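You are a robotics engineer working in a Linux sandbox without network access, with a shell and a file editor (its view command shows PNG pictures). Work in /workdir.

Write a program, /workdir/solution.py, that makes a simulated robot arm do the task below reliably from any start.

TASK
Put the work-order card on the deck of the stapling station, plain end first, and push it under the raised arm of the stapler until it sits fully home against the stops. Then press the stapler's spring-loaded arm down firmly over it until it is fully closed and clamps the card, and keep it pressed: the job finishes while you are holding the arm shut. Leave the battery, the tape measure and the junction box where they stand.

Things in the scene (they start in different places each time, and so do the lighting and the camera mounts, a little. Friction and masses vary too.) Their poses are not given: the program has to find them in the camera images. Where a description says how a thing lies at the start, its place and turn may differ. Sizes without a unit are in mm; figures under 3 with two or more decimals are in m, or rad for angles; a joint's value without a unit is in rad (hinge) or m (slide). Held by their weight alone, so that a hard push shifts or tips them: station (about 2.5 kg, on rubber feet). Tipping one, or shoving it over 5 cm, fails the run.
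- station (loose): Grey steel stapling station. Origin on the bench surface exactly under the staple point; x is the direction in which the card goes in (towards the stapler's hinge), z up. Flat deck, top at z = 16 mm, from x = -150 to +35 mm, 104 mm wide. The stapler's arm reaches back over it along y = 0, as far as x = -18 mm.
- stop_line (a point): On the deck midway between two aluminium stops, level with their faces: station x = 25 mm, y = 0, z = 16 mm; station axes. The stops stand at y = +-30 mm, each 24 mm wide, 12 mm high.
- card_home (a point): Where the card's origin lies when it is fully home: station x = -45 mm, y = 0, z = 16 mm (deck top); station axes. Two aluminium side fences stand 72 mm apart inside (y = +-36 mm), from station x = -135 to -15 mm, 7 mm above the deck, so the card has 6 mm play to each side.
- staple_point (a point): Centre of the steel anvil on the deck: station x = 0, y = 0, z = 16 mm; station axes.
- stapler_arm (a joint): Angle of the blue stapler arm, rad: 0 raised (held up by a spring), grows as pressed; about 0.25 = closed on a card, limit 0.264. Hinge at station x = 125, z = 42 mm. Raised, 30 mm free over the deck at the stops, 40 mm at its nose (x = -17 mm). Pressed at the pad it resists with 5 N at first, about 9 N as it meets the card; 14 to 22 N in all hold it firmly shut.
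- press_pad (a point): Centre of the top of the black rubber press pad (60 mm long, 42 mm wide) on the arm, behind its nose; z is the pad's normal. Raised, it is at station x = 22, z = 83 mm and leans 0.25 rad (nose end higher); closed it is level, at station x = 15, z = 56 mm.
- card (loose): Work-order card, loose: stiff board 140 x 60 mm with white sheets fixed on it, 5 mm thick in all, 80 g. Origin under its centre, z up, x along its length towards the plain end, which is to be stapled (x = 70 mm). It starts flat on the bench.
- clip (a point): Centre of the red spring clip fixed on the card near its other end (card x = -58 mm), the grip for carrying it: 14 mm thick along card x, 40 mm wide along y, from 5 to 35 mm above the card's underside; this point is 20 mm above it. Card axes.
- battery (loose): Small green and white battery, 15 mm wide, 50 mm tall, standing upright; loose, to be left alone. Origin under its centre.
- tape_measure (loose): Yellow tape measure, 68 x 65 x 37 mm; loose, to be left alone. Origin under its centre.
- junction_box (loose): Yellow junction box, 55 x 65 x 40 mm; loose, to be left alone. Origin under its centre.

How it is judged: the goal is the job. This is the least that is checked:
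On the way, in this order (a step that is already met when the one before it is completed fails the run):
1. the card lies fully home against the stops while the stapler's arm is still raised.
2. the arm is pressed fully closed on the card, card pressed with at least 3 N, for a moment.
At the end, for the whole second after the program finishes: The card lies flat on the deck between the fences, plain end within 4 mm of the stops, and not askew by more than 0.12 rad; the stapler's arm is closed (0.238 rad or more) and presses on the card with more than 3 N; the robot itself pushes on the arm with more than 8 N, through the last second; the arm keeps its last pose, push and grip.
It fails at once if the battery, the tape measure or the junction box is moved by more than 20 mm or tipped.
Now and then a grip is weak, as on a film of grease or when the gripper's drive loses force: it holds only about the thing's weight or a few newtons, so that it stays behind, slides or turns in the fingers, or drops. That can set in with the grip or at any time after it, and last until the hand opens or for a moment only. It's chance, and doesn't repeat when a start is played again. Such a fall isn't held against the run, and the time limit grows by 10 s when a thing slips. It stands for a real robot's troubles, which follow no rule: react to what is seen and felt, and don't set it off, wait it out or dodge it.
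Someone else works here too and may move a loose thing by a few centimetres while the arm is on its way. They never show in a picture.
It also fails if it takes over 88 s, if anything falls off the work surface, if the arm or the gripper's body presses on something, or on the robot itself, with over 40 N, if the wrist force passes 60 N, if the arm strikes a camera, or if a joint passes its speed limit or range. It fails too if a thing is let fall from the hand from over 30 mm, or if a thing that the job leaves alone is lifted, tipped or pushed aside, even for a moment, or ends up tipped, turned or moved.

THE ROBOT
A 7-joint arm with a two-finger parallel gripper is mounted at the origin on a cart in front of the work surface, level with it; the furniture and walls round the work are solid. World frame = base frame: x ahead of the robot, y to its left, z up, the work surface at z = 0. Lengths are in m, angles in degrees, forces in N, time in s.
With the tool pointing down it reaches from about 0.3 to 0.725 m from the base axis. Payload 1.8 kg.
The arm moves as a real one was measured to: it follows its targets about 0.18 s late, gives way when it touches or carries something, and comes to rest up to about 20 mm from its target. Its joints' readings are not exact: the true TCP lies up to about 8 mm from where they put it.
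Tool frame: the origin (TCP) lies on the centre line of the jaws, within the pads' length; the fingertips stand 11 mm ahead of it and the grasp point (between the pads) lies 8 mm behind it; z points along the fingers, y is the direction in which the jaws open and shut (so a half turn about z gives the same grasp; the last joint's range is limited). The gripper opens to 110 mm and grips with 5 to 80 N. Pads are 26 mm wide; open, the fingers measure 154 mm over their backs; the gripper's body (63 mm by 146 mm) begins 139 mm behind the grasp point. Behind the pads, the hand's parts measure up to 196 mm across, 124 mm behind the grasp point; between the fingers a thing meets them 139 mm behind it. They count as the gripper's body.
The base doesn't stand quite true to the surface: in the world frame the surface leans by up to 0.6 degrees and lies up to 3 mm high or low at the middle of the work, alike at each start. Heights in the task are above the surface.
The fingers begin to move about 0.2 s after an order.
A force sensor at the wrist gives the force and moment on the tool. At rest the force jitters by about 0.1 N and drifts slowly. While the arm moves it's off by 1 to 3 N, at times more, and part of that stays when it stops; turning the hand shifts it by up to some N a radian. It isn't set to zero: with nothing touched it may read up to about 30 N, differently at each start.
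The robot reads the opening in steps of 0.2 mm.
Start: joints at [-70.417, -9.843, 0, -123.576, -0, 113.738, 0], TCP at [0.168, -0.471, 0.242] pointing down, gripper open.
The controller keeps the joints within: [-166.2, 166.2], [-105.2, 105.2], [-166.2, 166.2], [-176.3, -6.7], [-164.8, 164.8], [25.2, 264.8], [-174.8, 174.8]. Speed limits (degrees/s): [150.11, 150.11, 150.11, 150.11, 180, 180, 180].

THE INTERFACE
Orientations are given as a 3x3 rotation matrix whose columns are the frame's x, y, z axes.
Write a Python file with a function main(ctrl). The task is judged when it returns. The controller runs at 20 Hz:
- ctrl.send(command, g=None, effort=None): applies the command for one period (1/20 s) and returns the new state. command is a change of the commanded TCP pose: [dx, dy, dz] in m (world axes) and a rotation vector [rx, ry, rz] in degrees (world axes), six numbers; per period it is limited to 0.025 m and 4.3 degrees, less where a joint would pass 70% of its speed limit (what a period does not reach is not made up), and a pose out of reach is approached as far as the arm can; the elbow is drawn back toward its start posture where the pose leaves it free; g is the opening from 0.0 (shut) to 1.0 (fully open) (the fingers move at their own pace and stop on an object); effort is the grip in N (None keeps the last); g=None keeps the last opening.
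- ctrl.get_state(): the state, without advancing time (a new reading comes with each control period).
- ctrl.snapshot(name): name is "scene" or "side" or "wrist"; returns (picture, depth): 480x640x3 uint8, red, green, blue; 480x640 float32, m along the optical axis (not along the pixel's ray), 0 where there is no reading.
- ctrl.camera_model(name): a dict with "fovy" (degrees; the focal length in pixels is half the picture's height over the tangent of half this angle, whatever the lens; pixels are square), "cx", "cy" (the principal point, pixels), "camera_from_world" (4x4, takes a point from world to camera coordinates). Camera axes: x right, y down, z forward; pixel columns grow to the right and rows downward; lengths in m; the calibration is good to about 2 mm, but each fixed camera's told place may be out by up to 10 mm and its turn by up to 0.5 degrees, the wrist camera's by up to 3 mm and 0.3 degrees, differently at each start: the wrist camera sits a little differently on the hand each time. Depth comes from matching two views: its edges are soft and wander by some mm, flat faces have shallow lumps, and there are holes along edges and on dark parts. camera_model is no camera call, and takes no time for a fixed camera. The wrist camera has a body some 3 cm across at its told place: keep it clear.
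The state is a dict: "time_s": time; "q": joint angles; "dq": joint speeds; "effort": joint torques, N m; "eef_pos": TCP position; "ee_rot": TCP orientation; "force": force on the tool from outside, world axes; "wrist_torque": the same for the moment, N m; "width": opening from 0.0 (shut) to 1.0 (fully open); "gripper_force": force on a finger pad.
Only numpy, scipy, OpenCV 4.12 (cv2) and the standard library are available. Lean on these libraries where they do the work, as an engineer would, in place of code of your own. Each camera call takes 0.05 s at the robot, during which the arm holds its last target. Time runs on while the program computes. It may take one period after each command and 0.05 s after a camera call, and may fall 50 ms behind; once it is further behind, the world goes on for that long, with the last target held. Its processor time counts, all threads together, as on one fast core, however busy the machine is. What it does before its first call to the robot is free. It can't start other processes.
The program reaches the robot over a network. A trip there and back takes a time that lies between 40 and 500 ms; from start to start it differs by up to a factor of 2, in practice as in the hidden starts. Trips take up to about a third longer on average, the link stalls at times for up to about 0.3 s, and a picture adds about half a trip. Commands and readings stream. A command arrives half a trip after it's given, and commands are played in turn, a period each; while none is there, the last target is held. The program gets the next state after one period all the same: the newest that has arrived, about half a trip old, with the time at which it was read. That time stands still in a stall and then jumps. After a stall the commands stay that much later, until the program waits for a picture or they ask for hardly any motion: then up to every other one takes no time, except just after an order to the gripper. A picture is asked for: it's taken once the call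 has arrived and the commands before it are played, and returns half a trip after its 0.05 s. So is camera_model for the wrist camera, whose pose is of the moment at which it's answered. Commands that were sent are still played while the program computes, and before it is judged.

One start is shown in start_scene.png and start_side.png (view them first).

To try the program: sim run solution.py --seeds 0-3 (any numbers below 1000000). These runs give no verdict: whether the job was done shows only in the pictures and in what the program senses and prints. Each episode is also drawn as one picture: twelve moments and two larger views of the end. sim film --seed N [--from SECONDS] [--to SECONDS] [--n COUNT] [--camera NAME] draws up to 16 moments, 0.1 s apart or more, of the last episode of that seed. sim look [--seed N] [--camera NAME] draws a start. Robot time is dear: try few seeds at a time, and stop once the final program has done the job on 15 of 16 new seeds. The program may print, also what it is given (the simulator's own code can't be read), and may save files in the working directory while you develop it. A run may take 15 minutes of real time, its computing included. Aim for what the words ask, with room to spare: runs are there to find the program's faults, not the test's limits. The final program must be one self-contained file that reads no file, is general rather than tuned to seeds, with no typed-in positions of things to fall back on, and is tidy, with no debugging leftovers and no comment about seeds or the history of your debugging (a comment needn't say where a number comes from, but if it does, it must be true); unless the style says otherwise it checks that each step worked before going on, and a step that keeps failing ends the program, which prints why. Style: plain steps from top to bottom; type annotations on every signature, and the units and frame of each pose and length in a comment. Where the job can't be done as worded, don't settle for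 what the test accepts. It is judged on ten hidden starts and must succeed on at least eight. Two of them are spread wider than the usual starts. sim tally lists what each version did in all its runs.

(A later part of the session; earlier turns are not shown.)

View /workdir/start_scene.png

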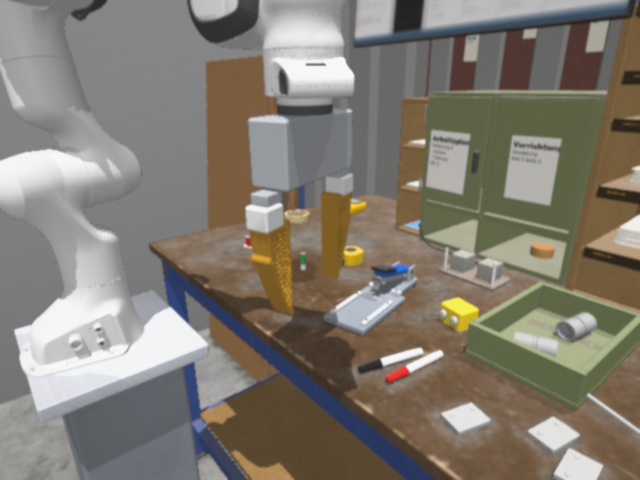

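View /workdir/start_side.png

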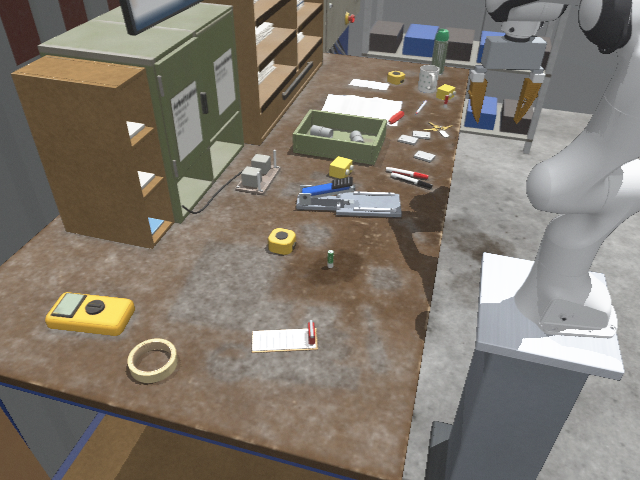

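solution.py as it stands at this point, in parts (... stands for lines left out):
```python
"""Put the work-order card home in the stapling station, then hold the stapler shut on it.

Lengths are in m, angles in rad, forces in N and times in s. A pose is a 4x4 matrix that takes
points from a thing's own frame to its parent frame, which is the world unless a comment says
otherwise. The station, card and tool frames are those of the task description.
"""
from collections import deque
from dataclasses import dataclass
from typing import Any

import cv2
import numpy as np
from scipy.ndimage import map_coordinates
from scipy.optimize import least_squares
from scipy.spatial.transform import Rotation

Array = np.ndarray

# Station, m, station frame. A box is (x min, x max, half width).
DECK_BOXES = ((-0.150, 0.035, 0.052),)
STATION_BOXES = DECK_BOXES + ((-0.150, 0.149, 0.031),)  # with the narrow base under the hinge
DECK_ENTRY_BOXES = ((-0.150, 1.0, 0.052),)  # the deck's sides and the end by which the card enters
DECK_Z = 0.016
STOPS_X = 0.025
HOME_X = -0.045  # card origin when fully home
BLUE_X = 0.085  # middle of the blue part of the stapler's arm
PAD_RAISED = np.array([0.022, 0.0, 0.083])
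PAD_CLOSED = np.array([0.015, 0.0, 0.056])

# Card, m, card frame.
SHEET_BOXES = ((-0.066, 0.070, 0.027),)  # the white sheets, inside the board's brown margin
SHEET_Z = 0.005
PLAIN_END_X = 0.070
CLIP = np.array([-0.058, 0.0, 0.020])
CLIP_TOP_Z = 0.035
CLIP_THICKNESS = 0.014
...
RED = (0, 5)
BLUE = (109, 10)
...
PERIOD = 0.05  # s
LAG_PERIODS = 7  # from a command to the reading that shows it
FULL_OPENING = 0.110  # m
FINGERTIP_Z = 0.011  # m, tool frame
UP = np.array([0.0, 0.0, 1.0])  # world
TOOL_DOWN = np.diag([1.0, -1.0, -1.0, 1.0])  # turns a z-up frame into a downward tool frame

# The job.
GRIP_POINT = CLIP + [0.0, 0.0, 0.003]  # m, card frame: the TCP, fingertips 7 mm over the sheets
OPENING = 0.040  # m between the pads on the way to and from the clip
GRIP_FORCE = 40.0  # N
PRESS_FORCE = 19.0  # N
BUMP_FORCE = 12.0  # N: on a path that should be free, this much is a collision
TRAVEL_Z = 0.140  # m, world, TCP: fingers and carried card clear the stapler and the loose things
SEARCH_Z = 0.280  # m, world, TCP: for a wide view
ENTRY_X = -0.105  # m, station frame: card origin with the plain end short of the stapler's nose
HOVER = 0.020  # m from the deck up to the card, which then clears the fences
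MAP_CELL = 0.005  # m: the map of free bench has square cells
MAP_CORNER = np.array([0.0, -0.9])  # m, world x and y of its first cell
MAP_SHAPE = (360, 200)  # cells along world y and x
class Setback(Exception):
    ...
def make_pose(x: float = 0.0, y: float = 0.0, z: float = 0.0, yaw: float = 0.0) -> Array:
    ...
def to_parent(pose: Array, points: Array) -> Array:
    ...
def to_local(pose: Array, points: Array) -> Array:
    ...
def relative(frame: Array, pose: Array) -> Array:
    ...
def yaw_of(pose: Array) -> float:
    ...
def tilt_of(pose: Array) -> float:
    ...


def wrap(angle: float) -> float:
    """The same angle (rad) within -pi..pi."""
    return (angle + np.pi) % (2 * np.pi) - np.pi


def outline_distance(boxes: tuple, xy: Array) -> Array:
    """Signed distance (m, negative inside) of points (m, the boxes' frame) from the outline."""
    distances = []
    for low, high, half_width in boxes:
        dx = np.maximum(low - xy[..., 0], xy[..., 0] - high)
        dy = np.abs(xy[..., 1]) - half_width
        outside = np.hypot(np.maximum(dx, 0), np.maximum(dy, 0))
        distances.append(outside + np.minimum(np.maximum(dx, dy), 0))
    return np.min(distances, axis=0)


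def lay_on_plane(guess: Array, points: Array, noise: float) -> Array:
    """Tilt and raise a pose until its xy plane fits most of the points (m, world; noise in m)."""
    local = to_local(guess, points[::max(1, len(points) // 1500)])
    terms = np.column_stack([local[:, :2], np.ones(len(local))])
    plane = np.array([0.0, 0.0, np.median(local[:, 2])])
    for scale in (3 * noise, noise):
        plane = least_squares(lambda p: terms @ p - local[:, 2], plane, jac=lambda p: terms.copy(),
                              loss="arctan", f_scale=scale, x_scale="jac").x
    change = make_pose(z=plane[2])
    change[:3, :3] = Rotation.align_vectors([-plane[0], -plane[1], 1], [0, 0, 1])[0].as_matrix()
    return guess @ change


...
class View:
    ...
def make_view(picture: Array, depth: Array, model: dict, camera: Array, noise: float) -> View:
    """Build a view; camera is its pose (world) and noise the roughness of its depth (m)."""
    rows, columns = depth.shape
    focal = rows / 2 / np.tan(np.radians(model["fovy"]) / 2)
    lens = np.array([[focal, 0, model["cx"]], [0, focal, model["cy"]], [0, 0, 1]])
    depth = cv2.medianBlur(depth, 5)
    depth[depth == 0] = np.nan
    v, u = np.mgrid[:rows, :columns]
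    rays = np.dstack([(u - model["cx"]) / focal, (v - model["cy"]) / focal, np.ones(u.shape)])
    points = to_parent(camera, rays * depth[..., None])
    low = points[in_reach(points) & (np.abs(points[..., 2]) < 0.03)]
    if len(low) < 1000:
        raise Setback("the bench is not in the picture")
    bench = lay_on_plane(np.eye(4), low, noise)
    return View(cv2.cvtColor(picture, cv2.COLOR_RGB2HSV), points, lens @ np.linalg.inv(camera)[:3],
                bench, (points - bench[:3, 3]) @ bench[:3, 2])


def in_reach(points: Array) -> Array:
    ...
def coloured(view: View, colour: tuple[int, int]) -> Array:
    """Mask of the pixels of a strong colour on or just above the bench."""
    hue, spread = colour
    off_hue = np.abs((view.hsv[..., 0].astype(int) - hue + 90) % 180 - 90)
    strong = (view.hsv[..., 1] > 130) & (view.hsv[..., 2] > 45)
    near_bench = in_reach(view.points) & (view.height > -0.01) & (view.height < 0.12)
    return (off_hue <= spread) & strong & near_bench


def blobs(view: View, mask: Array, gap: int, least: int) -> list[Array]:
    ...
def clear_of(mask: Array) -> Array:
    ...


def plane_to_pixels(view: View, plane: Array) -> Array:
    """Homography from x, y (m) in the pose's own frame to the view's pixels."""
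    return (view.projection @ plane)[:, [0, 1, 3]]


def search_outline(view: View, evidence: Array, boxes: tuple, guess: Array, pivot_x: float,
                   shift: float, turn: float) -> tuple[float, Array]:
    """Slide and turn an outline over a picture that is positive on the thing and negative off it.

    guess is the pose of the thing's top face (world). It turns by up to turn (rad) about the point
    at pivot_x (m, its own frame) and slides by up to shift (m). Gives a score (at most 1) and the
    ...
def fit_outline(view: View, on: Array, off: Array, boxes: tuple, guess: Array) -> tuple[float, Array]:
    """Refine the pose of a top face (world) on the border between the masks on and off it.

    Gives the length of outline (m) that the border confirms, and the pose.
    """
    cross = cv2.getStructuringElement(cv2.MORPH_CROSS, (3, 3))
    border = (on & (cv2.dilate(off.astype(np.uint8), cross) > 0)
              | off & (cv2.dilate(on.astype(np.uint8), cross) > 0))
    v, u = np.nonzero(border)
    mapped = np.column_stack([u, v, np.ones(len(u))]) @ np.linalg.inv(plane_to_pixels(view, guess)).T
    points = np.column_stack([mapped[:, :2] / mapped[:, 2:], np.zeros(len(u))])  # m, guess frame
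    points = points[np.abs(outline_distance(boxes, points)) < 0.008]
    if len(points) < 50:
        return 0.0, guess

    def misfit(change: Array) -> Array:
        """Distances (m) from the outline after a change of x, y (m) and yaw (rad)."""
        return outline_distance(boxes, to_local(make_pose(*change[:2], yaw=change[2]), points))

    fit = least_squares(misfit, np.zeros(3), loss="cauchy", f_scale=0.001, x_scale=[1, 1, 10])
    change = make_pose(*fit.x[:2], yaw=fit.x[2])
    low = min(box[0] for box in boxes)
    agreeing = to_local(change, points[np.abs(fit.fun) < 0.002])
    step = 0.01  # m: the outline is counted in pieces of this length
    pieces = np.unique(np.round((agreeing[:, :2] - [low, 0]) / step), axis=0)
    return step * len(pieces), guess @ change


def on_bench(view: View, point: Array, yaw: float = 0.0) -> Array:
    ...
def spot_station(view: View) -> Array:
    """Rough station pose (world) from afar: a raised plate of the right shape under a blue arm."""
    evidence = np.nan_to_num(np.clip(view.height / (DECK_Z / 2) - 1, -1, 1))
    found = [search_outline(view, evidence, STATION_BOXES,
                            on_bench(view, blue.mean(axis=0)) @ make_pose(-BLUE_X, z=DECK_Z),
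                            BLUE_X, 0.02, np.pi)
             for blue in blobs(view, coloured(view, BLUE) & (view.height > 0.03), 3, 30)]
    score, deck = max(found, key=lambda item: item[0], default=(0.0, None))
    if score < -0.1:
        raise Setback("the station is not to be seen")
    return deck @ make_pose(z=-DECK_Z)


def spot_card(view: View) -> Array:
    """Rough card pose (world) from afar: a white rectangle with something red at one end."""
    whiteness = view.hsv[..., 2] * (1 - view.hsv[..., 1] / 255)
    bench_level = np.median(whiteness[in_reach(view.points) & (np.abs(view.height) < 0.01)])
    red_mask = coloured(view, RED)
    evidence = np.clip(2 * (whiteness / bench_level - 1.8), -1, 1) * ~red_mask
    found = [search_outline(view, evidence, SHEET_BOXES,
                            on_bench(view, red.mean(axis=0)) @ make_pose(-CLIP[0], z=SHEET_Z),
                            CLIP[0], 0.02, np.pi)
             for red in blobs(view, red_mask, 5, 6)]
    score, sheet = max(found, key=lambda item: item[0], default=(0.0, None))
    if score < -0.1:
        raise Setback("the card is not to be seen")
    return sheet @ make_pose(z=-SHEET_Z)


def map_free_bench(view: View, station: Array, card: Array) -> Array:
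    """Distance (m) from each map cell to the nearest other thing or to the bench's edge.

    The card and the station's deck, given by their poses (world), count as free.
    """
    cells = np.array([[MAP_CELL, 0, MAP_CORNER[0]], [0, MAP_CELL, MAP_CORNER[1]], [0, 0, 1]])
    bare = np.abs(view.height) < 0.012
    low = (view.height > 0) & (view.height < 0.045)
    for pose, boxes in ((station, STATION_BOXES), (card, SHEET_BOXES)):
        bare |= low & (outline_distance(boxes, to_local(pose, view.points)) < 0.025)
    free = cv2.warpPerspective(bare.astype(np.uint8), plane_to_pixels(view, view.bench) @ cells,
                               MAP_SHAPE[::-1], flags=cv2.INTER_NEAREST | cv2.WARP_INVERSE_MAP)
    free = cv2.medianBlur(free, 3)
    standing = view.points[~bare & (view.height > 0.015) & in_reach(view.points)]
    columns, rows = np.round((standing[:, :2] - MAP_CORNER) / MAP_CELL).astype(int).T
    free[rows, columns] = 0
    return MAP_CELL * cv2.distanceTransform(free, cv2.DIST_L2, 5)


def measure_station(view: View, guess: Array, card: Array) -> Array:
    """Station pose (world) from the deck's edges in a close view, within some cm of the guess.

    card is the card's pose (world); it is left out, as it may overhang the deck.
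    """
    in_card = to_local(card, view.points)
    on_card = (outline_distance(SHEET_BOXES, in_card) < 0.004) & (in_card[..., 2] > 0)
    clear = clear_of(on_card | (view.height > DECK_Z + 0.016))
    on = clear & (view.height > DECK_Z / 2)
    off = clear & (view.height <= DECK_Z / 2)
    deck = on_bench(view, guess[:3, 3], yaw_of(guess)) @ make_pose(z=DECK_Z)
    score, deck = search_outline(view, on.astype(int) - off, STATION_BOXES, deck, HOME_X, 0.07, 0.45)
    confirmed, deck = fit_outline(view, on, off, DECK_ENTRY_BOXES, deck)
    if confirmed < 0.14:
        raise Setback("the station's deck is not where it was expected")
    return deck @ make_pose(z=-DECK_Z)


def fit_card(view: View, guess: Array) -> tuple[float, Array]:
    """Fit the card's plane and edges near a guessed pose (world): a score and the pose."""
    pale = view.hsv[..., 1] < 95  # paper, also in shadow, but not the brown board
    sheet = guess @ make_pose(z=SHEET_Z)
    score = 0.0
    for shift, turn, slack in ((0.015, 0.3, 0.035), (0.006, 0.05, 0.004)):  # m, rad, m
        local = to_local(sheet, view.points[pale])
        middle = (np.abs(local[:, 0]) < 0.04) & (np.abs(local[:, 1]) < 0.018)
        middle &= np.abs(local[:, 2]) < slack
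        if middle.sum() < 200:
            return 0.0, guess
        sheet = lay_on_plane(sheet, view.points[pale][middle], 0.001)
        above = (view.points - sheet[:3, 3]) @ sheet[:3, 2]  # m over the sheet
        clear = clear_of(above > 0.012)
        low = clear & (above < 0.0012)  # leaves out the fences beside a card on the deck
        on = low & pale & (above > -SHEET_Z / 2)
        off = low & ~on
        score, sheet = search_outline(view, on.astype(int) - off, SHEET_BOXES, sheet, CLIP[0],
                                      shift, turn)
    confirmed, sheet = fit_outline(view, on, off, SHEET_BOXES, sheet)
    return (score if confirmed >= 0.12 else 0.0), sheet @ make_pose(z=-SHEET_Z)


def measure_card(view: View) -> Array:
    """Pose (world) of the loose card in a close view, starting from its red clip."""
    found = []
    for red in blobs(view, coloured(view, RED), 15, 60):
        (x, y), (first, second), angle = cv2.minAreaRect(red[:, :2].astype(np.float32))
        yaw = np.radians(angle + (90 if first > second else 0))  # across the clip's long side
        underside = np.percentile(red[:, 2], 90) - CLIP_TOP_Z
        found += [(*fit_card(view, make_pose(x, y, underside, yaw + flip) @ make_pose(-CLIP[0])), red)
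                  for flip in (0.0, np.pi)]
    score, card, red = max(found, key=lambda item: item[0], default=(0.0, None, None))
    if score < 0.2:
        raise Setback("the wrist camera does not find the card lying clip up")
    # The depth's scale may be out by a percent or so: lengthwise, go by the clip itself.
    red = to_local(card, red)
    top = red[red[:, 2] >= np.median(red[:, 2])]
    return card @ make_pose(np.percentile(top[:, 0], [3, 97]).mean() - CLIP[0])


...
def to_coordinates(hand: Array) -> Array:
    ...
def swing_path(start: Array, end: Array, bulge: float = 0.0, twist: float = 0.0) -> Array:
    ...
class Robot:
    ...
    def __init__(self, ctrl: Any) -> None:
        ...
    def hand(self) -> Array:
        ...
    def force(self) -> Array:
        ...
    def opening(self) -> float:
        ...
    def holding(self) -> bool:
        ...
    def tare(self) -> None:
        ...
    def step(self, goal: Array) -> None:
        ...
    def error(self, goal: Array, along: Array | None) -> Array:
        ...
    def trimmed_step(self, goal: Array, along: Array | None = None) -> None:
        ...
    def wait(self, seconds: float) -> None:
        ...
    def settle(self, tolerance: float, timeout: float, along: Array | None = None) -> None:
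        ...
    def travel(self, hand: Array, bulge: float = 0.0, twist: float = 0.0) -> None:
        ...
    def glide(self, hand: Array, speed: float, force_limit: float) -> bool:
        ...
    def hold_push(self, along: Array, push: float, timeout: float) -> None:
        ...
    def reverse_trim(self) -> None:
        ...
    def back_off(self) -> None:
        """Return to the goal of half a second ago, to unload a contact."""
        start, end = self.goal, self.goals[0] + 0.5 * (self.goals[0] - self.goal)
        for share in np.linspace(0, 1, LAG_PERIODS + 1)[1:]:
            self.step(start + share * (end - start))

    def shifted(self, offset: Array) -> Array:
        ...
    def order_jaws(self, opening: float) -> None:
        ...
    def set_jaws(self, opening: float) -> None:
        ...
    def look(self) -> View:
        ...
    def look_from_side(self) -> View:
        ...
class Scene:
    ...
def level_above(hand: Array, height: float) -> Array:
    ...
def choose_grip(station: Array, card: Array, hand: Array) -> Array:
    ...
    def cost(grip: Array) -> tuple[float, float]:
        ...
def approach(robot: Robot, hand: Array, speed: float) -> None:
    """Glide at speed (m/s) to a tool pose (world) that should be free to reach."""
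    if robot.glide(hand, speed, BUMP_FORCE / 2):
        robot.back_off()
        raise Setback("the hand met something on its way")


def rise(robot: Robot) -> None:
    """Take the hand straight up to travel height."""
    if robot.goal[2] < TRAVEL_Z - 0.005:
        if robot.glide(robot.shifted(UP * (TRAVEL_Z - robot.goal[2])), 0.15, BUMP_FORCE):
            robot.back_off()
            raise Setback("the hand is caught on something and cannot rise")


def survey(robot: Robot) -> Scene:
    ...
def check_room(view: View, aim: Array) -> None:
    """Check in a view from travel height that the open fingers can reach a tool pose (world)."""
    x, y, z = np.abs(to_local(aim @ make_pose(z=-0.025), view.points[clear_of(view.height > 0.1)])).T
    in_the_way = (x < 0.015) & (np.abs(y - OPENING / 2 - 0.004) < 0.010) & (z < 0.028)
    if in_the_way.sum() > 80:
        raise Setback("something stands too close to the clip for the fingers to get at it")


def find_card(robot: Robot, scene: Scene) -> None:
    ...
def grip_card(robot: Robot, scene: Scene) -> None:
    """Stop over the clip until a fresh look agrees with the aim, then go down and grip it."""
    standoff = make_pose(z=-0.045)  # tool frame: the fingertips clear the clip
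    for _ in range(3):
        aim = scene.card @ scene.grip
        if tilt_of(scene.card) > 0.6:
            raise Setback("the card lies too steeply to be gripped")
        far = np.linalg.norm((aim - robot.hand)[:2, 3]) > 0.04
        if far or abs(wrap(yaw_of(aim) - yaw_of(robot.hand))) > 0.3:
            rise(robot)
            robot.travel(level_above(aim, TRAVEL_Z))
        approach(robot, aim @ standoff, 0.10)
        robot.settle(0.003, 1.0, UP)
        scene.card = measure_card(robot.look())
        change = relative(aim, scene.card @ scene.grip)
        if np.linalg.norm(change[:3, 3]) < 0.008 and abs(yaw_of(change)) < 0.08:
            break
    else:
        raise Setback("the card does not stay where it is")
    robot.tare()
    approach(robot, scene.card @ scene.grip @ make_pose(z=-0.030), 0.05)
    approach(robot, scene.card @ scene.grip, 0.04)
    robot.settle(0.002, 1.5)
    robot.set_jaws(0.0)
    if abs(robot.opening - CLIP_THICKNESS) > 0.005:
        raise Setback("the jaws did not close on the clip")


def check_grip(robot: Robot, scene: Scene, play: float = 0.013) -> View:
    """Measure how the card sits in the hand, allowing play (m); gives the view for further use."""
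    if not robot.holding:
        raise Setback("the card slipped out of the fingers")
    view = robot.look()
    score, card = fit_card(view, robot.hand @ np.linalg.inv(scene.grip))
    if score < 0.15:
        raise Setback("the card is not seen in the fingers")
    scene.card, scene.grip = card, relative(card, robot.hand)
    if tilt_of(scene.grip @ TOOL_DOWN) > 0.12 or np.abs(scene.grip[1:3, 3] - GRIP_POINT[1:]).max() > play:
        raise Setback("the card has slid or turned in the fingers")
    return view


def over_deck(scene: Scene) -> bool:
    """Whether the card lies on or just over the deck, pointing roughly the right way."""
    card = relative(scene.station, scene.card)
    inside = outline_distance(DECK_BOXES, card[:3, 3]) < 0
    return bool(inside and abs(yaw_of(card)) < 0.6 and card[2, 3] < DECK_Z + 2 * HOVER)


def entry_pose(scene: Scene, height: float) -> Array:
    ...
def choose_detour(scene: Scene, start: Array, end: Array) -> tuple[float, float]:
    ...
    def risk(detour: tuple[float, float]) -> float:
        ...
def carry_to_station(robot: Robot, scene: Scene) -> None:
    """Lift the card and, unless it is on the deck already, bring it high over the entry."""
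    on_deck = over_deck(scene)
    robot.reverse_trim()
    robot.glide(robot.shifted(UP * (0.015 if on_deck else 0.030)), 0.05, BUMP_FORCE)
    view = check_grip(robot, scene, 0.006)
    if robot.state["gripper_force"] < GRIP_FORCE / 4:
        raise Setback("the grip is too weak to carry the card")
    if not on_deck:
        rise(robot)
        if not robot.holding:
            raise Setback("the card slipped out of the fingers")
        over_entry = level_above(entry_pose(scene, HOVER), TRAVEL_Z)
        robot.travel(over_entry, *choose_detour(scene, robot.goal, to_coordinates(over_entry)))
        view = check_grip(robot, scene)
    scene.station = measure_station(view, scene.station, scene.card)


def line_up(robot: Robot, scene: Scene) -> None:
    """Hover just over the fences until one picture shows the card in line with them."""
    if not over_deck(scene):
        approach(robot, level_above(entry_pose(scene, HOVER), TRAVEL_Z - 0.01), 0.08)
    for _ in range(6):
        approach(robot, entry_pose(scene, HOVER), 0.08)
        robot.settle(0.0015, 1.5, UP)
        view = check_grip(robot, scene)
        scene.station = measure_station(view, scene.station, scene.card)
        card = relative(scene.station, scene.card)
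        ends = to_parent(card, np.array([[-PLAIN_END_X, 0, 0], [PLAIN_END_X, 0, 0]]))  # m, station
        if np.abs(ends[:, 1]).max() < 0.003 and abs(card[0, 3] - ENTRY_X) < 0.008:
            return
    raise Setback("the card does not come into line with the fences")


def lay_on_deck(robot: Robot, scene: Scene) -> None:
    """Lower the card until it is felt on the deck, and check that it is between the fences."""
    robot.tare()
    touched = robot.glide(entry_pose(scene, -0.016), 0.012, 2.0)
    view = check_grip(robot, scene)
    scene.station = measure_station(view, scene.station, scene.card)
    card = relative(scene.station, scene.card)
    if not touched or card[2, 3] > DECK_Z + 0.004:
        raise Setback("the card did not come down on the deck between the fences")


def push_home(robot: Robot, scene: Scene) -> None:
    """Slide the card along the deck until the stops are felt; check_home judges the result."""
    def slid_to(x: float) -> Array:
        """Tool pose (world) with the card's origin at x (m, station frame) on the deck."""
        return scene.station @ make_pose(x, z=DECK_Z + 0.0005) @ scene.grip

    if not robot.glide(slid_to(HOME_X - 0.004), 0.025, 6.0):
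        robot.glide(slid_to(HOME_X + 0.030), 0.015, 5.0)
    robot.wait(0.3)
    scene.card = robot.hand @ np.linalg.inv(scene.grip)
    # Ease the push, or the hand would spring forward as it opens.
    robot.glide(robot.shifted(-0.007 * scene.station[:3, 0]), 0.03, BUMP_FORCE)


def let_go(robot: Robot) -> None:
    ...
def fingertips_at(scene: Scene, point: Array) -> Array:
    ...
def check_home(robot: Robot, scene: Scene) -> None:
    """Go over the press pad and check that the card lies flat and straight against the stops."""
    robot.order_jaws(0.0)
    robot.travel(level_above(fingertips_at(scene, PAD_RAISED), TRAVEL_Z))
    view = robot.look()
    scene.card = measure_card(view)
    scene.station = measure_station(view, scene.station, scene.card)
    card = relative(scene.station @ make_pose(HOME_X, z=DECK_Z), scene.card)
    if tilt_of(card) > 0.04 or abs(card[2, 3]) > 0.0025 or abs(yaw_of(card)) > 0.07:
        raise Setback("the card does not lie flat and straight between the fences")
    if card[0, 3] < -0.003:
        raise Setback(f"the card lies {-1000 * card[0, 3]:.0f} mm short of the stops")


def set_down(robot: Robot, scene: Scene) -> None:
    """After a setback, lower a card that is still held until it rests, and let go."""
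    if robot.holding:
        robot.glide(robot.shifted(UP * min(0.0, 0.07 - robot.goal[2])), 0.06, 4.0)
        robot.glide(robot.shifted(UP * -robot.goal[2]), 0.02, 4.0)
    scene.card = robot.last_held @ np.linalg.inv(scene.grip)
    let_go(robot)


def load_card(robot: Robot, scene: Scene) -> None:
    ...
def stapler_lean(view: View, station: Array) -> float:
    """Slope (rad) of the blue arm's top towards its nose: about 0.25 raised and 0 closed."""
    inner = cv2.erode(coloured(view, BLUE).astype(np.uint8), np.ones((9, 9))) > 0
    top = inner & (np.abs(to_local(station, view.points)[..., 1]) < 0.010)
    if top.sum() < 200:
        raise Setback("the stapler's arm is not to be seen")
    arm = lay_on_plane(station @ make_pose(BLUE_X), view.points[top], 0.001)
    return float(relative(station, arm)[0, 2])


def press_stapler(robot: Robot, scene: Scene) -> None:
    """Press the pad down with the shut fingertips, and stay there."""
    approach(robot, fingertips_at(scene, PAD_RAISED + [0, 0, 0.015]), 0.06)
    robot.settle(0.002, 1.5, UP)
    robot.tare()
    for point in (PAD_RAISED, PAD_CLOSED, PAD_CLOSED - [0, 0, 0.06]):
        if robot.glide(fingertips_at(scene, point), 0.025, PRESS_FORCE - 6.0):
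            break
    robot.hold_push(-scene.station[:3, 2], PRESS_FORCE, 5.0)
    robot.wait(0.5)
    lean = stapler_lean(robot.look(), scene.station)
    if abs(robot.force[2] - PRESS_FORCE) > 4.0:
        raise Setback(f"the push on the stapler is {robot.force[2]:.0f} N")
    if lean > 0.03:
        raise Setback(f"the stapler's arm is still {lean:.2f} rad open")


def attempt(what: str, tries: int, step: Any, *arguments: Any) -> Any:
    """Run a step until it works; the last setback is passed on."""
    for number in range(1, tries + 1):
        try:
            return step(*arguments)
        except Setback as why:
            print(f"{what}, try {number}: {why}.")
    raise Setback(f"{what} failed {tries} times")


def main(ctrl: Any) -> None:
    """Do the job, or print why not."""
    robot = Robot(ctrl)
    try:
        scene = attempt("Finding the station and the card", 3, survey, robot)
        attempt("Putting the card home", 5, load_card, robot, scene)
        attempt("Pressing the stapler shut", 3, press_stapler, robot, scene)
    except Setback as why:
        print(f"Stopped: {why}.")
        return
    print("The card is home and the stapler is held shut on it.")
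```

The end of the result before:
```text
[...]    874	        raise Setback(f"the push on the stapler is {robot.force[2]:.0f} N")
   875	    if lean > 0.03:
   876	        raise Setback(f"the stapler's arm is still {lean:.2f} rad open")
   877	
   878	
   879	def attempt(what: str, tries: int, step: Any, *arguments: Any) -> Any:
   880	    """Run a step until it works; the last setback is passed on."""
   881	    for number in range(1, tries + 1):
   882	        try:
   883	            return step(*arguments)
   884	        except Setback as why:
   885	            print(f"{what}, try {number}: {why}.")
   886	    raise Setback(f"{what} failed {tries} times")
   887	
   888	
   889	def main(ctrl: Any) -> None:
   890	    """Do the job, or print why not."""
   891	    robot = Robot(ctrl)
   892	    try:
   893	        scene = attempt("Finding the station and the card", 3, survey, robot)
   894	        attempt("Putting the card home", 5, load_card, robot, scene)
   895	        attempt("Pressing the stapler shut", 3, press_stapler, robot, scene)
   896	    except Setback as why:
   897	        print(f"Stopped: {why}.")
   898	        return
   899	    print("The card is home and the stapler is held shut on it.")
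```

```bash
cd /workdir; cp solution.py sol_pre.py; python3 - <<'E'
s=open('solution.py').read()
def R(a,b,n=1):
    global s
    assert s.count(a)>=1,a
    s=s.replace(a,b)
R("from dataclasses import dataclass\nfrom typing import Any","from collections.abc import Callable\nfrom dataclasses import dataclass\nfrom operator import itemgetter\nfrom typing import Any")
R("Array = np.ndarray\n","Array = np.ndarray\nBoxes = tuple[tuple[float, float, float], ...]\n")
R("boxes: tuple","boxes: Boxes")
R("STOPS_X = 0.025\n","")
R("key=lambda item: item[0], default=(0.0, None))","key=itemgetter(0), default=(-np.inf, None))")
R("key=lambda item: item[0], default=(0.0, None, None))","key=itemgetter(0), default=(-np.inf, None, None))")
R('''    plane = np.array([0.0, 0.0, np.median(local[:, 2])])
    for scale in (3 * noise, noise):
        plane = least_squares(lambda p: terms @ p - local[:, 2], plane, jac=lambda p: terms.copy(),
                              loss="arctan", f_scale=scale, x_scale="jac").x
''','''
    def misfit(plane: Array) -> Array:
        """Heights (m) of a plane over the points; it is two slopes and a height, guess frame."""
        return terms @ plane - local[:, 2]

    plane = np.array([0.0, 0.0, np.median(local[:, 2])])
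    for scale in (3 * noise, noise):
        plane = least_squares(misfit, plane, loss="arctan", f_scale=scale, x_scale="jac").x
''')
R('''    low = points[in_reach(points) & (np.abs(points[..., 2]) < 0.03)]''','''    low = points[in_reach(points) & (np.abs(points[..., 2]) < 0.03)]  # m, world''')
R('''(view.height > -0.01) & (view.height < 0.12)''','''(view.height > -0.01) & (view.height < 0.12)  # m''')
R('''    points = points[np.abs(outline_distance(boxes, points)) < 0.008]''','''    points = points[np.abs(outline_distance(boxes, points)) < 0.008]  # m from the outline''')
R('''    low = min(box[0] for box in boxes)
    agreeing = to_local(change, points[np.abs(fit.fun) < 0.002])
''','''    agreeing = to_local(change, points[np.abs(fit.fun) < 0.002])  # m, the thing's frame
''')
R("(agreeing[:, :2] - [low, 0]) / step","(agreeing[:, :2] - [boxes[0][0], 0]) / step")
R("    deck = on_bench(view, guess[:3, 3], yaw_of(guess)) @ make_pose(z=DECK_Z)\n    score, deck =","    deck = on_bench(view, guess[:3, 3], yaw_of(guess)) @ make_pose(z=DECK_Z)  # pose, world\n    _, deck =")
R("    if confirmed < 0.14:","    if confirmed < 0.14:  # m")
R("    sheet = guess @ make_pose(z=SHEET_Z)\n","    sheet = guess @ make_pose(z=SHEET_Z)  # pose of the card's top face, world\n")
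R("        local = to_local(sheet, view.points[pale])\n","        local = to_local(sheet, view.points[pale])  # m, top face's frame\n")
R("# across the clip's long side","# rad, world: across the clip")
R("np.percentile(red[:, 2], 90) - CLIP_TOP_Z\n","np.percentile(red[:, 2], 90) - CLIP_TOP_Z  # m, world\n")
R("    red = to_local(card, red)\n","    red = to_local(card, red)  # m, card frame\n")
R("    in_card = to_local(card, view.points)\n","    in_card = to_local(card, view.points)  # m, card frame\n")
R("    bare = np.abs(view.height) < 0.012\n    low = (view.height > 0) & (view.height < 0.045)\n","    bare = np.abs(view.height) < 0.012  # m over the bench\n    low = (view.height > 0) & (view.height < 0.045)  # m over the bench\n")
R("& in_reach(view.points)]\n    columns","& in_reach(view.points)]  # m, world\n    columns")
R("BUMP_FORCE / 2","APPROACH_FORCE")
R("BUMP_FORCE = 12.0  # N: on a path that should be free, this much is a collision\n","BUMP_FORCE = 12.0  # N: on a fast move through free space, this much is a collision\nAPPROACH_FORCE = 8.0  # N: the same for a slow move close to things\n")
R('"""Return to the goal of half a second ago, to unload a contact."""','"""Go back about half a second along the way just come, to unload a contact."""')
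R('''    if robot.goal[2] < TRAVEL_Z - 0.005:
        if robot.glide(robot.shifted(UP * (TRAVEL_Z - robot.goal[2])), 0.15, BUMP_FORCE):
            robot.back_off()
            raise Setback("the hand is caught on something and cannot rise")
''','''    climb = TRAVEL_Z - robot.goal[2]  # m, world
    if climb > 0.005 and robot.glide(robot.shifted(UP * climb), 0.15, BUMP_FORCE):
        robot.back_off()
        raise Setback("the hand is caught on something and cannot rise")
''')
R('''    """Check in a view from travel height that the open fingers can reach a tool pose (world)."""
    x, y, z = np.abs(to_local(aim @ make_pose(z=-0.025), view.points[clear_of(view.height > 0.1)])).T
    in_the_way = (x < 0.015) & (np.abs(y - OPENING / 2 - 0.004) < 0.010) & (z < 0.028)
''','''    """Check in a view from travel height that the open fingers can reach a tool pose (world)."""
    below_fingers = view.points[clear_of(view.height > 0.1)]  # m, world
    x, y, z = to_local(aim, below_fingers).T  # m, tool frame
    in_the_way = (np.abs(x) < 0.015) & (np.abs(np.abs(y) - OPENING / 2 - 0.004) < 0.010)
    in_the_way &= (z > -0.053) & (z < 0.003)
''')
R("        aim = scene.card @ scene.grip\n","        aim = scene.card @ scene.grip  # tool pose, world\n")
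R("tilt_of(scene.card) > 0.6:","tilt_of(scene.card) > 0.6:  # rad")
R("[:2, 3]) > 0.04\n","[:2, 3]) > 0.04  # m, world x and y\n")
R("        change = relative(aim, scene.card @ scene.grip)\n","        change = relative(aim, scene.card @ scene.grip)  # the new aim, frame of the old one\n")
R("    standoff = make_pose(z=-0.045)  # tool frame: the fingertips clear the clip\n","    standoff = make_pose(z=-0.045)  # m, tool frame: the fingertips clear the clip\n")
R("    approach(robot, scene.card @ scene.grip @ make_pose(z=-0.030), 0.05)\n","    approach(robot, scene.card @ scene.grip @ make_pose(z=-0.030), 0.05)  # m, tool frame; m/s\n")
R("abs(robot.opening - CLIP_THICKNESS) > 0.005:","abs(robot.opening - CLIP_THICKNESS) > 0.005:  # m")
R('''    if tilt_of(scene.grip @ TOOL_DOWN) > 0.12 or np.abs(scene.grip[1:3, 3] - GRIP_POINT[1:]).max() > play:
''','''    slid = np.abs(scene.grip[1:3, 3] - GRIP_POINT[1:]).max()  # m, card y or z
    if slid > play or tilt_of(scene.grip @ TOOL_DOWN) > 0.12:  # rad
''')
R("    card = relative(scene.station, scene.card)\n","    card = relative(scene.station, scene.card)  # pose, station frame\n")
R("    robot.glide(robot.shifted(UP * (0.015 if on_deck else 0.030)), 0.05, BUMP_FORCE)\n","    lift = 0.015 if on_deck else 0.030  # m, world; on the deck it must stay under the stapler's arm\n    robot.glide(robot.shifted(UP * lift), 0.05, BUMP_FORCE)\n")
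R("        over_entry = level_above(entry_pose(scene, HOVER), TRAVEL_Z)\n","        over_entry = level_above(entry_pose(scene, HOVER), TRAVEL_Z)  # tool pose, world\n")
R("    if not over_deck(scene):\n        approach(","    if not over_deck(scene):\n        # Get over the measured entry first, so that the card comes down clear of the nose.\n        approach(")
R("        ends = to_parent(card, np.array([[-PLAIN_END_X, 0, 0], [PLAIN_END_X, 0, 0]]))  # m, station\n","        ends = to_parent(card, np.outer([-1, 1], [PLAIN_END_X, 0, 0]))  # m, station frame\n")
a=s.index("    robot.tare()\n    touched");b=s.index("def push_home")
s=s[:a]+'''    for _ in range(3):
        robot.tare()
        robot.glide(entry_pose(scene, -0.016), 0.012, 2.0)  # m over the deck; m/s; N
        view = check_grip(robot, scene)
        scene.station = measure_station(view, scene.station, scene.card)
        if relative(scene.station, scene.card)[2, 3] < DECK_Z + 0.003:  # m, station frame
            return
    raise Setback("the card did not come down on the deck between the fences")


'''+s[b:]
R("HOME_X - 0.004), 0.025, 6.0):","HOME_X - 0.004), 0.025, 6.0):  # m, station frame; m/s; N")
R("-0.007 * scene.station[:3, 0]), 0.03, BUMP_FORCE)","-0.007 * scene.station[:3, 0]), 0.03, BUMP_FORCE)  # m along station x")
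R("make_pose(HOME_X, z=DECK_Z), scene.card)\n","make_pose(HOME_X, z=DECK_Z), scene.card)  # pose, card_home frame\n")
R('''    if card[0, 3] < -0.003:
        raise Setback(f"the card lies {-1000 * card[0, 3]:.0f} mm short of the stops")
''','''    gap = -card[0, 3]  # m, station x
    if gap > 0.003:
        raise Setback(f"the card lies {1000 * gap:.0f} mm short of the stops")
    print(f"The card is home: gap {1000 * gap:.1f} mm, askew by {yaw_of(card):.3f} rad.")
''')
R('''        robot.glide(robot.shifted(UP * min(0.0, 0.07 - robot.goal[2])), 0.06, 4.0)
        robot.glide(robot.shifted(UP * -robot.goal[2]), 0.02, 4.0)
''','''        for height, speed in ((0.07, 0.06), (0.0, 0.02)):  # m, world, TCP; m/s
            robot.glide(robot.shifted(UP * min(0.0, height - robot.goal[2])), speed, 4.0)
''')
R("[..., 1]) < 0.010)\n","[..., 1]) < 0.010)  # m, station y\n")
R("view.points[top], 0.001)\n","view.points[top], 0.001)  # pose, world\n")
R("    approach(robot, fingertips_at(scene, PAD_RAISED + [0, 0, 0.015]), 0.06)\n","    approach(robot, fingertips_at(scene, PAD_RAISED + [0, 0, 0.015]), 0.06)  # m, station frame; m/s\n")
R("    for point in (PAD_RAISED, PAD_CLOSED, PAD_CLOSED - [0, 0, 0.06]):\n","    # Follow the pad down; the robot gives way under the load, so the goal goes on below it.\n    for point in (PAD_RAISED, PAD_CLOSED, PAD_CLOSED - [0, 0, 0.06]):  # m, station frame\n")
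R('''    if abs(robot.force[2] - PRESS_FORCE) > 4.0:
        raise Setback(f"the push on the stapler is {robot.force[2]:.0f} N")
    if lean > 0.03:
        raise Setback(f"the stapler's arm is still {lean:.2f} rad open")
''','''    push = robot.force[2]  # N, world
    if abs(push - PRESS_FORCE) > 4.0:
        raise Setback(f"the push on the stapler is {push:.0f} N")
    if lean > 0.010:  # rad
        raise Setback(f"the stapler's arm is still {lean:.3f} rad open")
    print(f"The stapler is held shut with {push:.1f} N; its arm is {lean:.3f} rad from level.")
''')
R("step: Any, *arguments","step: Callable[..., Any], *arguments")
R("Run a step until it works; the last setback is passed on.","Run a step until it works, printing each setback; give up after so many tries.")
R('''        return
    print("The card is home and the stapler is held shut on it.")
''','')
R("HOME_X, 0.07, 0.45)","HOME_X, 0.07, 0.45)")
R('''otherwise. The station, card and tool frames are those of the task description.
''','''otherwise. The station, card and tool frames are those of the task description.

The file goes from geometry over seeing and moving to the steps of the job; main is at the end.
''')
open('solution.py','w').write(s)
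E
awk 'length>105{print FILENAME": "FNR": "length}' solution.py; grep -n lambda solution.py; sed -n 272,625p solution.py
```

```text
solution.py: 747: 108
                            BLUE_X, 0.02, np.pi)
             for blue in blobs(view, coloured(view, BLUE) & (view.height > 0.03), 3, 30)]
    score, deck = max(found, key=itemgetter(0), default=(-np.inf, None))
    if score < -0.1:
        raise Setback("the station is not to be seen")
    return deck @ make_pose(z=-DECK_Z)


def spot_card(view: View) -> Array:
    """Rough card pose (world) from afar: a white rectangle with something red at one end."""
    whiteness = view.hsv[..., 2] * (1 - view.hsv[..., 1] / 255)
    bench_level = np.median(whiteness[in_reach(view.points) & (np.abs(view.height) < 0.01)])
    red_mask = coloured(view, RED)
    evidence = np.clip(2 * (whiteness / bench_level - 1.8), -1, 1) * ~red_mask
    found = [search_outline(view, evidence, SHEET_BOXES,
                            on_bench(view, red.mean(axis=0)) @ make_pose(-CLIP[0], z=SHEET_Z),
                            CLIP[0], 0.02, np.pi)
             for red in blobs(view, red_mask, 5, 6)]
    score, sheet = max(found, key=itemgetter(0), default=(-np.inf, None))
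    if score < -0.1:
        raise Setback("the card is not to be seen")
    return sheet @ make_pose(z=-SHEET_Z)


def map_free_bench(view: View, station: Array, card: Array) -> Array:
    """Distance (m) from each map cell to the nearest other thing or to the bench's edge.

    The card and the station's deck, given by their poses (world), count as free.
    """
    cells = np.array([[MAP_CELL, 0, MAP_CORNER[0]], [0, MAP_CELL, MAP_CORNER[1]], [0, 0, 1]])
    bare = np.abs(view.height) < 0.012  # m over the bench
    low = (view.height > 0) & (view.height < 0.045)  # m over the bench
    for pose, boxes in ((station, STATION_BOXES), (card, SHEET_BOXES)):
        bare |= low & (outline_distance(boxes, to_local(pose, view.points)) < 0.025)
    free = cv2.warpPerspective(bare.astype(np.uint8), plane_to_pixels(view, view.bench) @ cells,
                               MAP_SHAPE[::-1], flags=cv2.INTER_NEAREST | cv2.WARP_INVERSE_MAP)
    free = cv2.medianBlur(free, 3)
    standing = view.points[~bare & (view.height > 0.015) & in_reach(view.points)]  # m, world
    columns, rows = np.round((standing[:, :2] - MAP_CORNER) / MAP_CELL).astype(int).T
    free[rows, columns] = 0
    return MAP_CELL * cv2.distanceTransform(free, cv2.DIST_L2, 5)


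def measure_station(view: View, guess: Array, card: Array) -> Array:
    """Station pose (world) from the deck's edges in a close view, within some cm of the guess.

    card is the card's pose (world); it is left out, as it may overhang the deck.
    """
    in_card = to_local(card, view.points)  # m, card frame
    on_card = (outline_distance(SHEET_BOXES, in_card) < 0.004) & (in_card[..., 2] > 0)
    clear = clear_of(on_card | (view.height > DECK_Z + 0.016))
    on = clear & (view.height > DECK_Z / 2)
    off = clear & (view.height <= DECK_Z / 2)
    deck = on_bench(view, guess[:3, 3], yaw_of(guess)) @ make_pose(z=DECK_Z)  # pose, world
    _, deck = search_outline(view, on.astype(int) - off, STATION_BOXES, deck, HOME_X, 0.07, 0.45)
    confirmed, deck = fit_outline(view, on, off, DECK_ENTRY_BOXES, deck)
    if confirmed < 0.14:  # m
        raise Setback("the station's deck is not where it was expected")
    return deck @ make_pose(z=-DECK_Z)


def fit_card(view: View, guess: Array) -> tuple[float, Array]:
    """Fit the card's plane and edges near a guessed pose (world): a score and the pose."""
    pale = view.hsv[..., 1] < 95  # paper, also in shadow, but not the brown board
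    sheet = guess @ make_pose(z=SHEET_Z)  # pose of the card's top face, world
    score = 0.0
    for shift, turn, slack in ((0.015, 0.3, 0.035), (0.006, 0.05, 0.004)):  # m, rad, m
        local = to_local(sheet, view.points[pale])  # m, top face's frame
        middle = (np.abs(local[:, 0]) < 0.04) & (np.abs(local[:, 1]) < 0.018)
        middle &= np.abs(local[:, 2]) < slack
        if middle.sum() < 200:
            return 0.0, guess
        sheet = lay_on_plane(sheet, view.points[pale][middle], 0.001)
        above = (view.points - sheet[:3, 3]) @ sheet[:3, 2]  # m over the sheet
        clear = clear_of(above > 0.012)
        low = clear & (above < 0.0012)  # leaves out the fences beside a card on the deck
        on = low & pale & (above > -SHEET_Z / 2)
        off = low & ~on
        score, sheet = search_outline(view, on.astype(int) - off, SHEET_BOXES, sheet, CLIP[0],
                                      shift, turn)
    confirmed, sheet = fit_outline(view, on, off, SHEET_BOXES, sheet)
    return (score if confirmed >= 0.12 else 0.0), sheet @ make_pose(z=-SHEET_Z)


def measure_card(view: View) -> Array:
    """Pose (world) of the loose card in a close view, starting from its red clip."""
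    found = []
    for red in blobs(view, coloured(view, RED), 15, 60):
        (x, y), (first, second), angle = cv2.minAreaRect(red[:, :2].astype(np.float32))
        yaw = np.radians(angle + (90 if first > second else 0))  # rad, world: across the clip
        underside = np.percentile(red[:, 2], 90) - CLIP_TOP_Z  # m, world
        found += [(*fit_card(view, make_pose(x, y, underside, yaw + flip) @ make_pose(-CLIP[0])), red)
                  for flip in (0.0, np.pi)]
    score, card, red = max(found, key=itemgetter(0), default=(-np.inf, None, None))
    if score < 0.2:
        raise Setback("the wrist camera does not find the card lying clip up")
    # The depth's scale may be out by a percent or so: lengthwise, go by the clip itself.
    red = to_local(card, red)  # m, card frame
    top = red[red[:, 2] >= np.median(red[:, 2])]
    return card @ make_pose(np.percentile(top[:, 0], [3, 97]).mean() - CLIP[0])


# ---------------------------------------------------------------- moving

def to_coordinates(hand: Array) -> Array:
    """Tool pose (world) as x, y, z (m) and yaw, pitch, roll (rad) from pointing straight down.

    The yaw is within half a turn of the arm's own heading, as the last joint needs it.
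    """
    yaw, pitch, roll = Rotation.from_matrix((hand @ TOOL_DOWN)[:3, :3]).as_euler("ZYX")
    heading = np.arctan2(hand[1, 3], hand[0, 3])
    return np.array([*hand[:3, 3], heading + wrap(yaw - heading), pitch, roll])


def swing_path(start: Array, end: Array, bulge: float = 0.0, twist: float = 0.0) -> Array:
    """Coordinates (world) along a path round the robot's base from start to end.

    Half way, it bulges outward by bulge (m) and the hand is turned further by twist (rad).
    """
    share = np.linspace(0, 1, 41)
    path = np.linspace(start, end, len(share))
    radius = np.linspace(np.hypot(*start[:2]), np.hypot(*end[:2]), len(share))
    radius += bulge * np.sin(np.pi * share)
    heading = np.linspace(np.arctan2(start[1], start[0]), np.arctan2(end[1], end[0]), len(share))
    path[:, 0], path[:, 1] = radius * np.cos(heading), radius * np.sin(heading)
    path[:, 3] += twist * np.sin(np.pi * share)
    return path


class Robot:
    """The arm, gripper and cameras.

    Friction leaves the arm some mm off its target, so each command is the goal plus a trim that
    integrates the remaining error. Goals and trim are coordinates as in to_coordinates.
    """

    def __init__(self, ctrl: Any) -> None:
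        self.ctrl = ctrl
        self.side_model = ctrl.camera_model("side")
        self.wrist_model = ctrl.camera_model("wrist")
        self.state = ctrl.get_state()
        camera = np.linalg.inv(self.wrist_model["camera_from_world"])
        self.mount = relative(self.hand, camera)  # wrist camera, tool frame
        self.goal = to_coordinates(self.hand)
        self.sent = self.goal.copy()
        self.trim = np.zeros(6)
        self.goals = deque([self.goal] * LAG_PERIODS, maxlen=LAG_PERIODS)
        self.forces = deque([self.state["force"]], maxlen=3)  # N, world, as read
        self.force_zero = self.state["force"]  # N, world: the reading with nothing touched
        self.jaw_order = FULL_OPENING  # m
        self.last_held = self.hand  # tool pose, world, when something was last in the jaws

    @property
    def hand(self) -> Array:
        """Tool pose (world) as the joints report it."""
        pose = make_pose(*self.state["eef_pos"])
        pose[:3, :3] = self.state["ee_rot"]
        return pose

    @property
    def force(self) -> Array:
        """Force on the tool (N, world), smoothed and counted from the last tare."""
        return np.mean(self.forces, axis=0) - self.force_zero

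    @property
    def opening(self) -> float:
        """Gap between the pads, m."""
        return self.state["width"] * FULL_OPENING

    @property
    def holding(self) -> bool:
        """Whether something keeps the jaws from shutting."""
        return self.jaw_order == 0.0 and self.opening > 0.002

    def tare(self) -> None:
        """Take the present force reading as zero."""
        self.force_zero = np.mean(self.forces, axis=0)

    def step(self, goal: Array) -> None:
        """Command the goal (coordinates, world) for one period."""
        command = goal + self.trim
        turn = Rotation.from_euler("ZYX", command[3:]) * Rotation.from_euler("ZYX", self.sent[3:]).inv()
        self.state = self.ctrl.send([*(command - self.sent)[:3], *turn.as_rotvec(degrees=True)])
        self.goal, self.sent = goal, command
        self.goals.append(goal)
        self.forces.append(self.state["force"])
        if self.holding:
            self.last_held = self.hand

    def error(self, goal: Array, along: Array | None) -> Array:
        """Goal minus reading (coordinates, world), less the part along a direction (unit, world)."""
        error = goal - to_coordinates(self.hand)
        if along is not None:
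            error[:3] -= along * (along @ error[:3])
        return error

    def trimmed_step(self, goal: Array, along: Array | None = None) -> None:
        """Step, then trim the error, but not along a direction (unit, world) or against a contact."""
        time_before = self.state["time_s"]
        self.step(goal)
        if self.state["time_s"] == time_before:
            return
        error = self.error(self.goals[0], along)
        force = self.force
        if np.linalg.norm(force) > 2.5:
            error[:3] -= force * min(0.0, force @ error[:3]) / (force @ force)
        limit = np.array([0.04] * 3 + [0.08] * 3)  # m, rad
        self.trim = np.clip(self.trim + 2.0 * PERIOD * error, -limit, limit)

    def wait(self, seconds: float) -> None:
        """Hold the last command."""
        for _ in range(round(seconds / PERIOD)):
            self.step(self.goal)

    def settle(self, tolerance: float, timeout: float, along: Array | None = None) -> None:
        """Trim until the TCP and a point 0.1 m from it stay within tolerance (m) of the goal.

        An error along the given direction (unit, world) is let be.
        """
        good = 0
        for _ in range(round(timeout / PERIOD)):
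            self.trimmed_step(self.goal, along)
            error = self.error(self.goal, along)
            close = max(np.linalg.norm(error[:3]), 0.1 * np.linalg.norm(error[3:])) < tolerance
            good = good + 1 if close else 0
            if good >= 4:
                break

    def travel(self, hand: Array, bulge: float = 0.0, twist: float = 0.0) -> None:
        """Swing smoothly through free space to a tool pose (world); see swing_path for the rest."""
        path = swing_path(self.goal, to_coordinates(hand), bulge, twist)
        steps = np.diff(path, axis=0, prepend=path[:1]) / ([0.22] * 3 + [0.8] * 3)  # at m/s, rad/s
        times = np.cumsum(np.linalg.norm(steps, axis=1))
        self.tare()
        for phase in np.linspace(0, np.pi, round((0.4 + times[-1]) / PERIOD) + 1)[1:]:
            reached = times[-1] * (1 - np.cos(phase)) / 2
            self.step(np.array([np.interp(reached, times, column) for column in path.T]))
            turned = abs(self.goal[3] - path[0, 3])  # rad; turning shifts the force reading
            if np.linalg.norm(self.force) > BUMP_FORCE + 3.0 * turned:
                self.back_off()
                raise Setback("the hand met something on its way")
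        self.wait(LAG_PERIODS * PERIOD)
        self.tare()

    def glide(self, hand: Array, speed: float, force_limit: float) -> bool:
        """Go straight to a tool pose (world) at speed (m/s); true if force_limit (N) stopped it."""
        start = self.goal
        change = to_coordinates(hand) - start
        length = np.linalg.norm(change[:3])
        along = change[:3] / max(length, 1e-9)
        count = int(max(length / speed, np.linalg.norm(change[3:]) / 0.4) / PERIOD) + 1
        for index in range(1, count + LAG_PERIODS):
            self.trimmed_step(start + change * min(1.0, index / count), along)
            if -self.force @ along > force_limit:
                return True
        return False

    def hold_push(self, along: Array, push: float, timeout: float) -> None:
        """Move along a direction (unit, world) until the tool pushes steadily with push (N)."""
        steady = 0
        for _ in range(round(timeout / PERIOD)):
            missing = push + self.force @ along  # N
            speed = np.clip(0.002 * missing, -0.012, 0.012)  # m/s
            self.trimmed_step(self.goal + np.append(along * speed * PERIOD, np.zeros(3)), along)
            steady = steady + 1 if abs(missing) < 1.5 else 0
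            if steady >= LAG_PERIODS:
                return

    def reverse_trim(self) -> None:
        """Prepare to go back up after coming down: friction will then push the other way."""
        self.trim[:2] *= -1

    def back_off(self) -> None:
        """Go back about half a second along the way just come, to unload a contact."""
        start, end = self.goal, self.goals[0] + 0.5 * (self.goals[0] - self.goal)
        for share in np.linspace(0, 1, LAG_PERIODS + 1)[1:]:
            self.step(start + share * (end - start))

    def shifted(self, offset: Array) -> Array:
        """The goal as a tool pose (world), moved by an offset (m, world)."""
        pose = make_pose(*self.goal[:3] + offset)
        pose[:3, :3] = Rotation.from_euler("ZYX", self.goal[3:]).as_matrix()
        return pose @ TOOL_DOWN

    def order_jaws(self, opening: float) -> None:
        """Start the jaws towards an opening (m)."""
        self.jaw_order = opening
        self.state = self.ctrl.send([0.0] * 6, opening / FULL_OPENING, GRIP_FORCE)

    def set_jaws(self, opening: float) -> None:
        """Move the jaws towards an opening (m) and wait until they stand still."""
        self.order_jaws(opening)
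        start = self.state["time_s"]
        readings = deque(maxlen=4)
        while self.state["time_s"] < start + 3.0:
            self.step(self.goal)
            if not readings or self.state["time_s"] > readings[-1][0]:
                readings.append((self.state["time_s"], self.opening))
            if readings[0][0] > start + 0.55 and abs(readings[0][1] - self.opening) < 0.0005:
                return

    def look(self) -> View:
        """View from the wrist camera."""
        picture, depth = self.ctrl.snapshot("wrist")
        self.state = self.ctrl.get_state()
        return make_view(picture, depth, self.wrist_model, self.hand @ self.mount, 0.001)

    def look_from_side(self) -> View:
        """View from the fixed camera that sees the whole bench."""
        picture, depth = self.ctrl.snapshot("side")
        camera = np.linalg.inv(self.side_model["camera_from_world"])
        return make_view(picture, depth, self.side_model, camera, 0.004)


# ---------------------------------------------------------------- the steps of the job

@dataclass
class Scene:
    """What is known so far."""
    station: Array  # pose, world
    card: Array  # pose, world
    grip: Array  # tool pose, card frame: planned before the grip, measured after it
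    free_bench: Array  # m, as given by map_free_bench


def level_above(hand: Array, height: float) -> Array:
    """Tool pose (world) pointing straight down over the given one, with the TCP at height (m)."""
    return make_pose(*hand[:2, 3], height, yaw_of(hand)) @ TOOL_DOWN


def choose_grip(station: Array, card: Array, hand: Array) -> Array:
    """Tool pose (card frame) across the clip, the way round that suits the last joint.

    Where both ways do, it is the one nearer to the present tool pose, hand (world).
    """
    def cost(grip: Array) -> tuple[float, float]:
        """Rad: the last joint's largest turn, once that is past 2.4, and the turn to get there."""
        poses = [to_coordinates(place @ grip) for place in (card, station @ make_pose(HOME_X))]
        twist = max(abs(yaw - np.arctan2(y, x)) for x, y, _, yaw, _, _ in poses)
        return max(twist, 2.4), abs(poses[0][3] - to_coordinates(hand)[3])

    return min((make_pose(*GRIP_POINT, yaw) @ TOOL_DOWN for yaw in (np.pi / 2, -np.pi / 2)), key=cost)


def approach(robot: Robot, hand: Array, speed: float) -> None:
    """Glide at speed (m/s) to a tool pose (world) that should be free to reach."""
    if robot.glide(hand, speed, APPROACH_FORCE):
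        robot.back_off()
        raise Setback("the hand met something on its way")


def rise(robot: Robot) -> None:
    """Take the hand straight up to travel height."""
    climb = TRAVEL_Z - robot.goal[2]  # m, world
```

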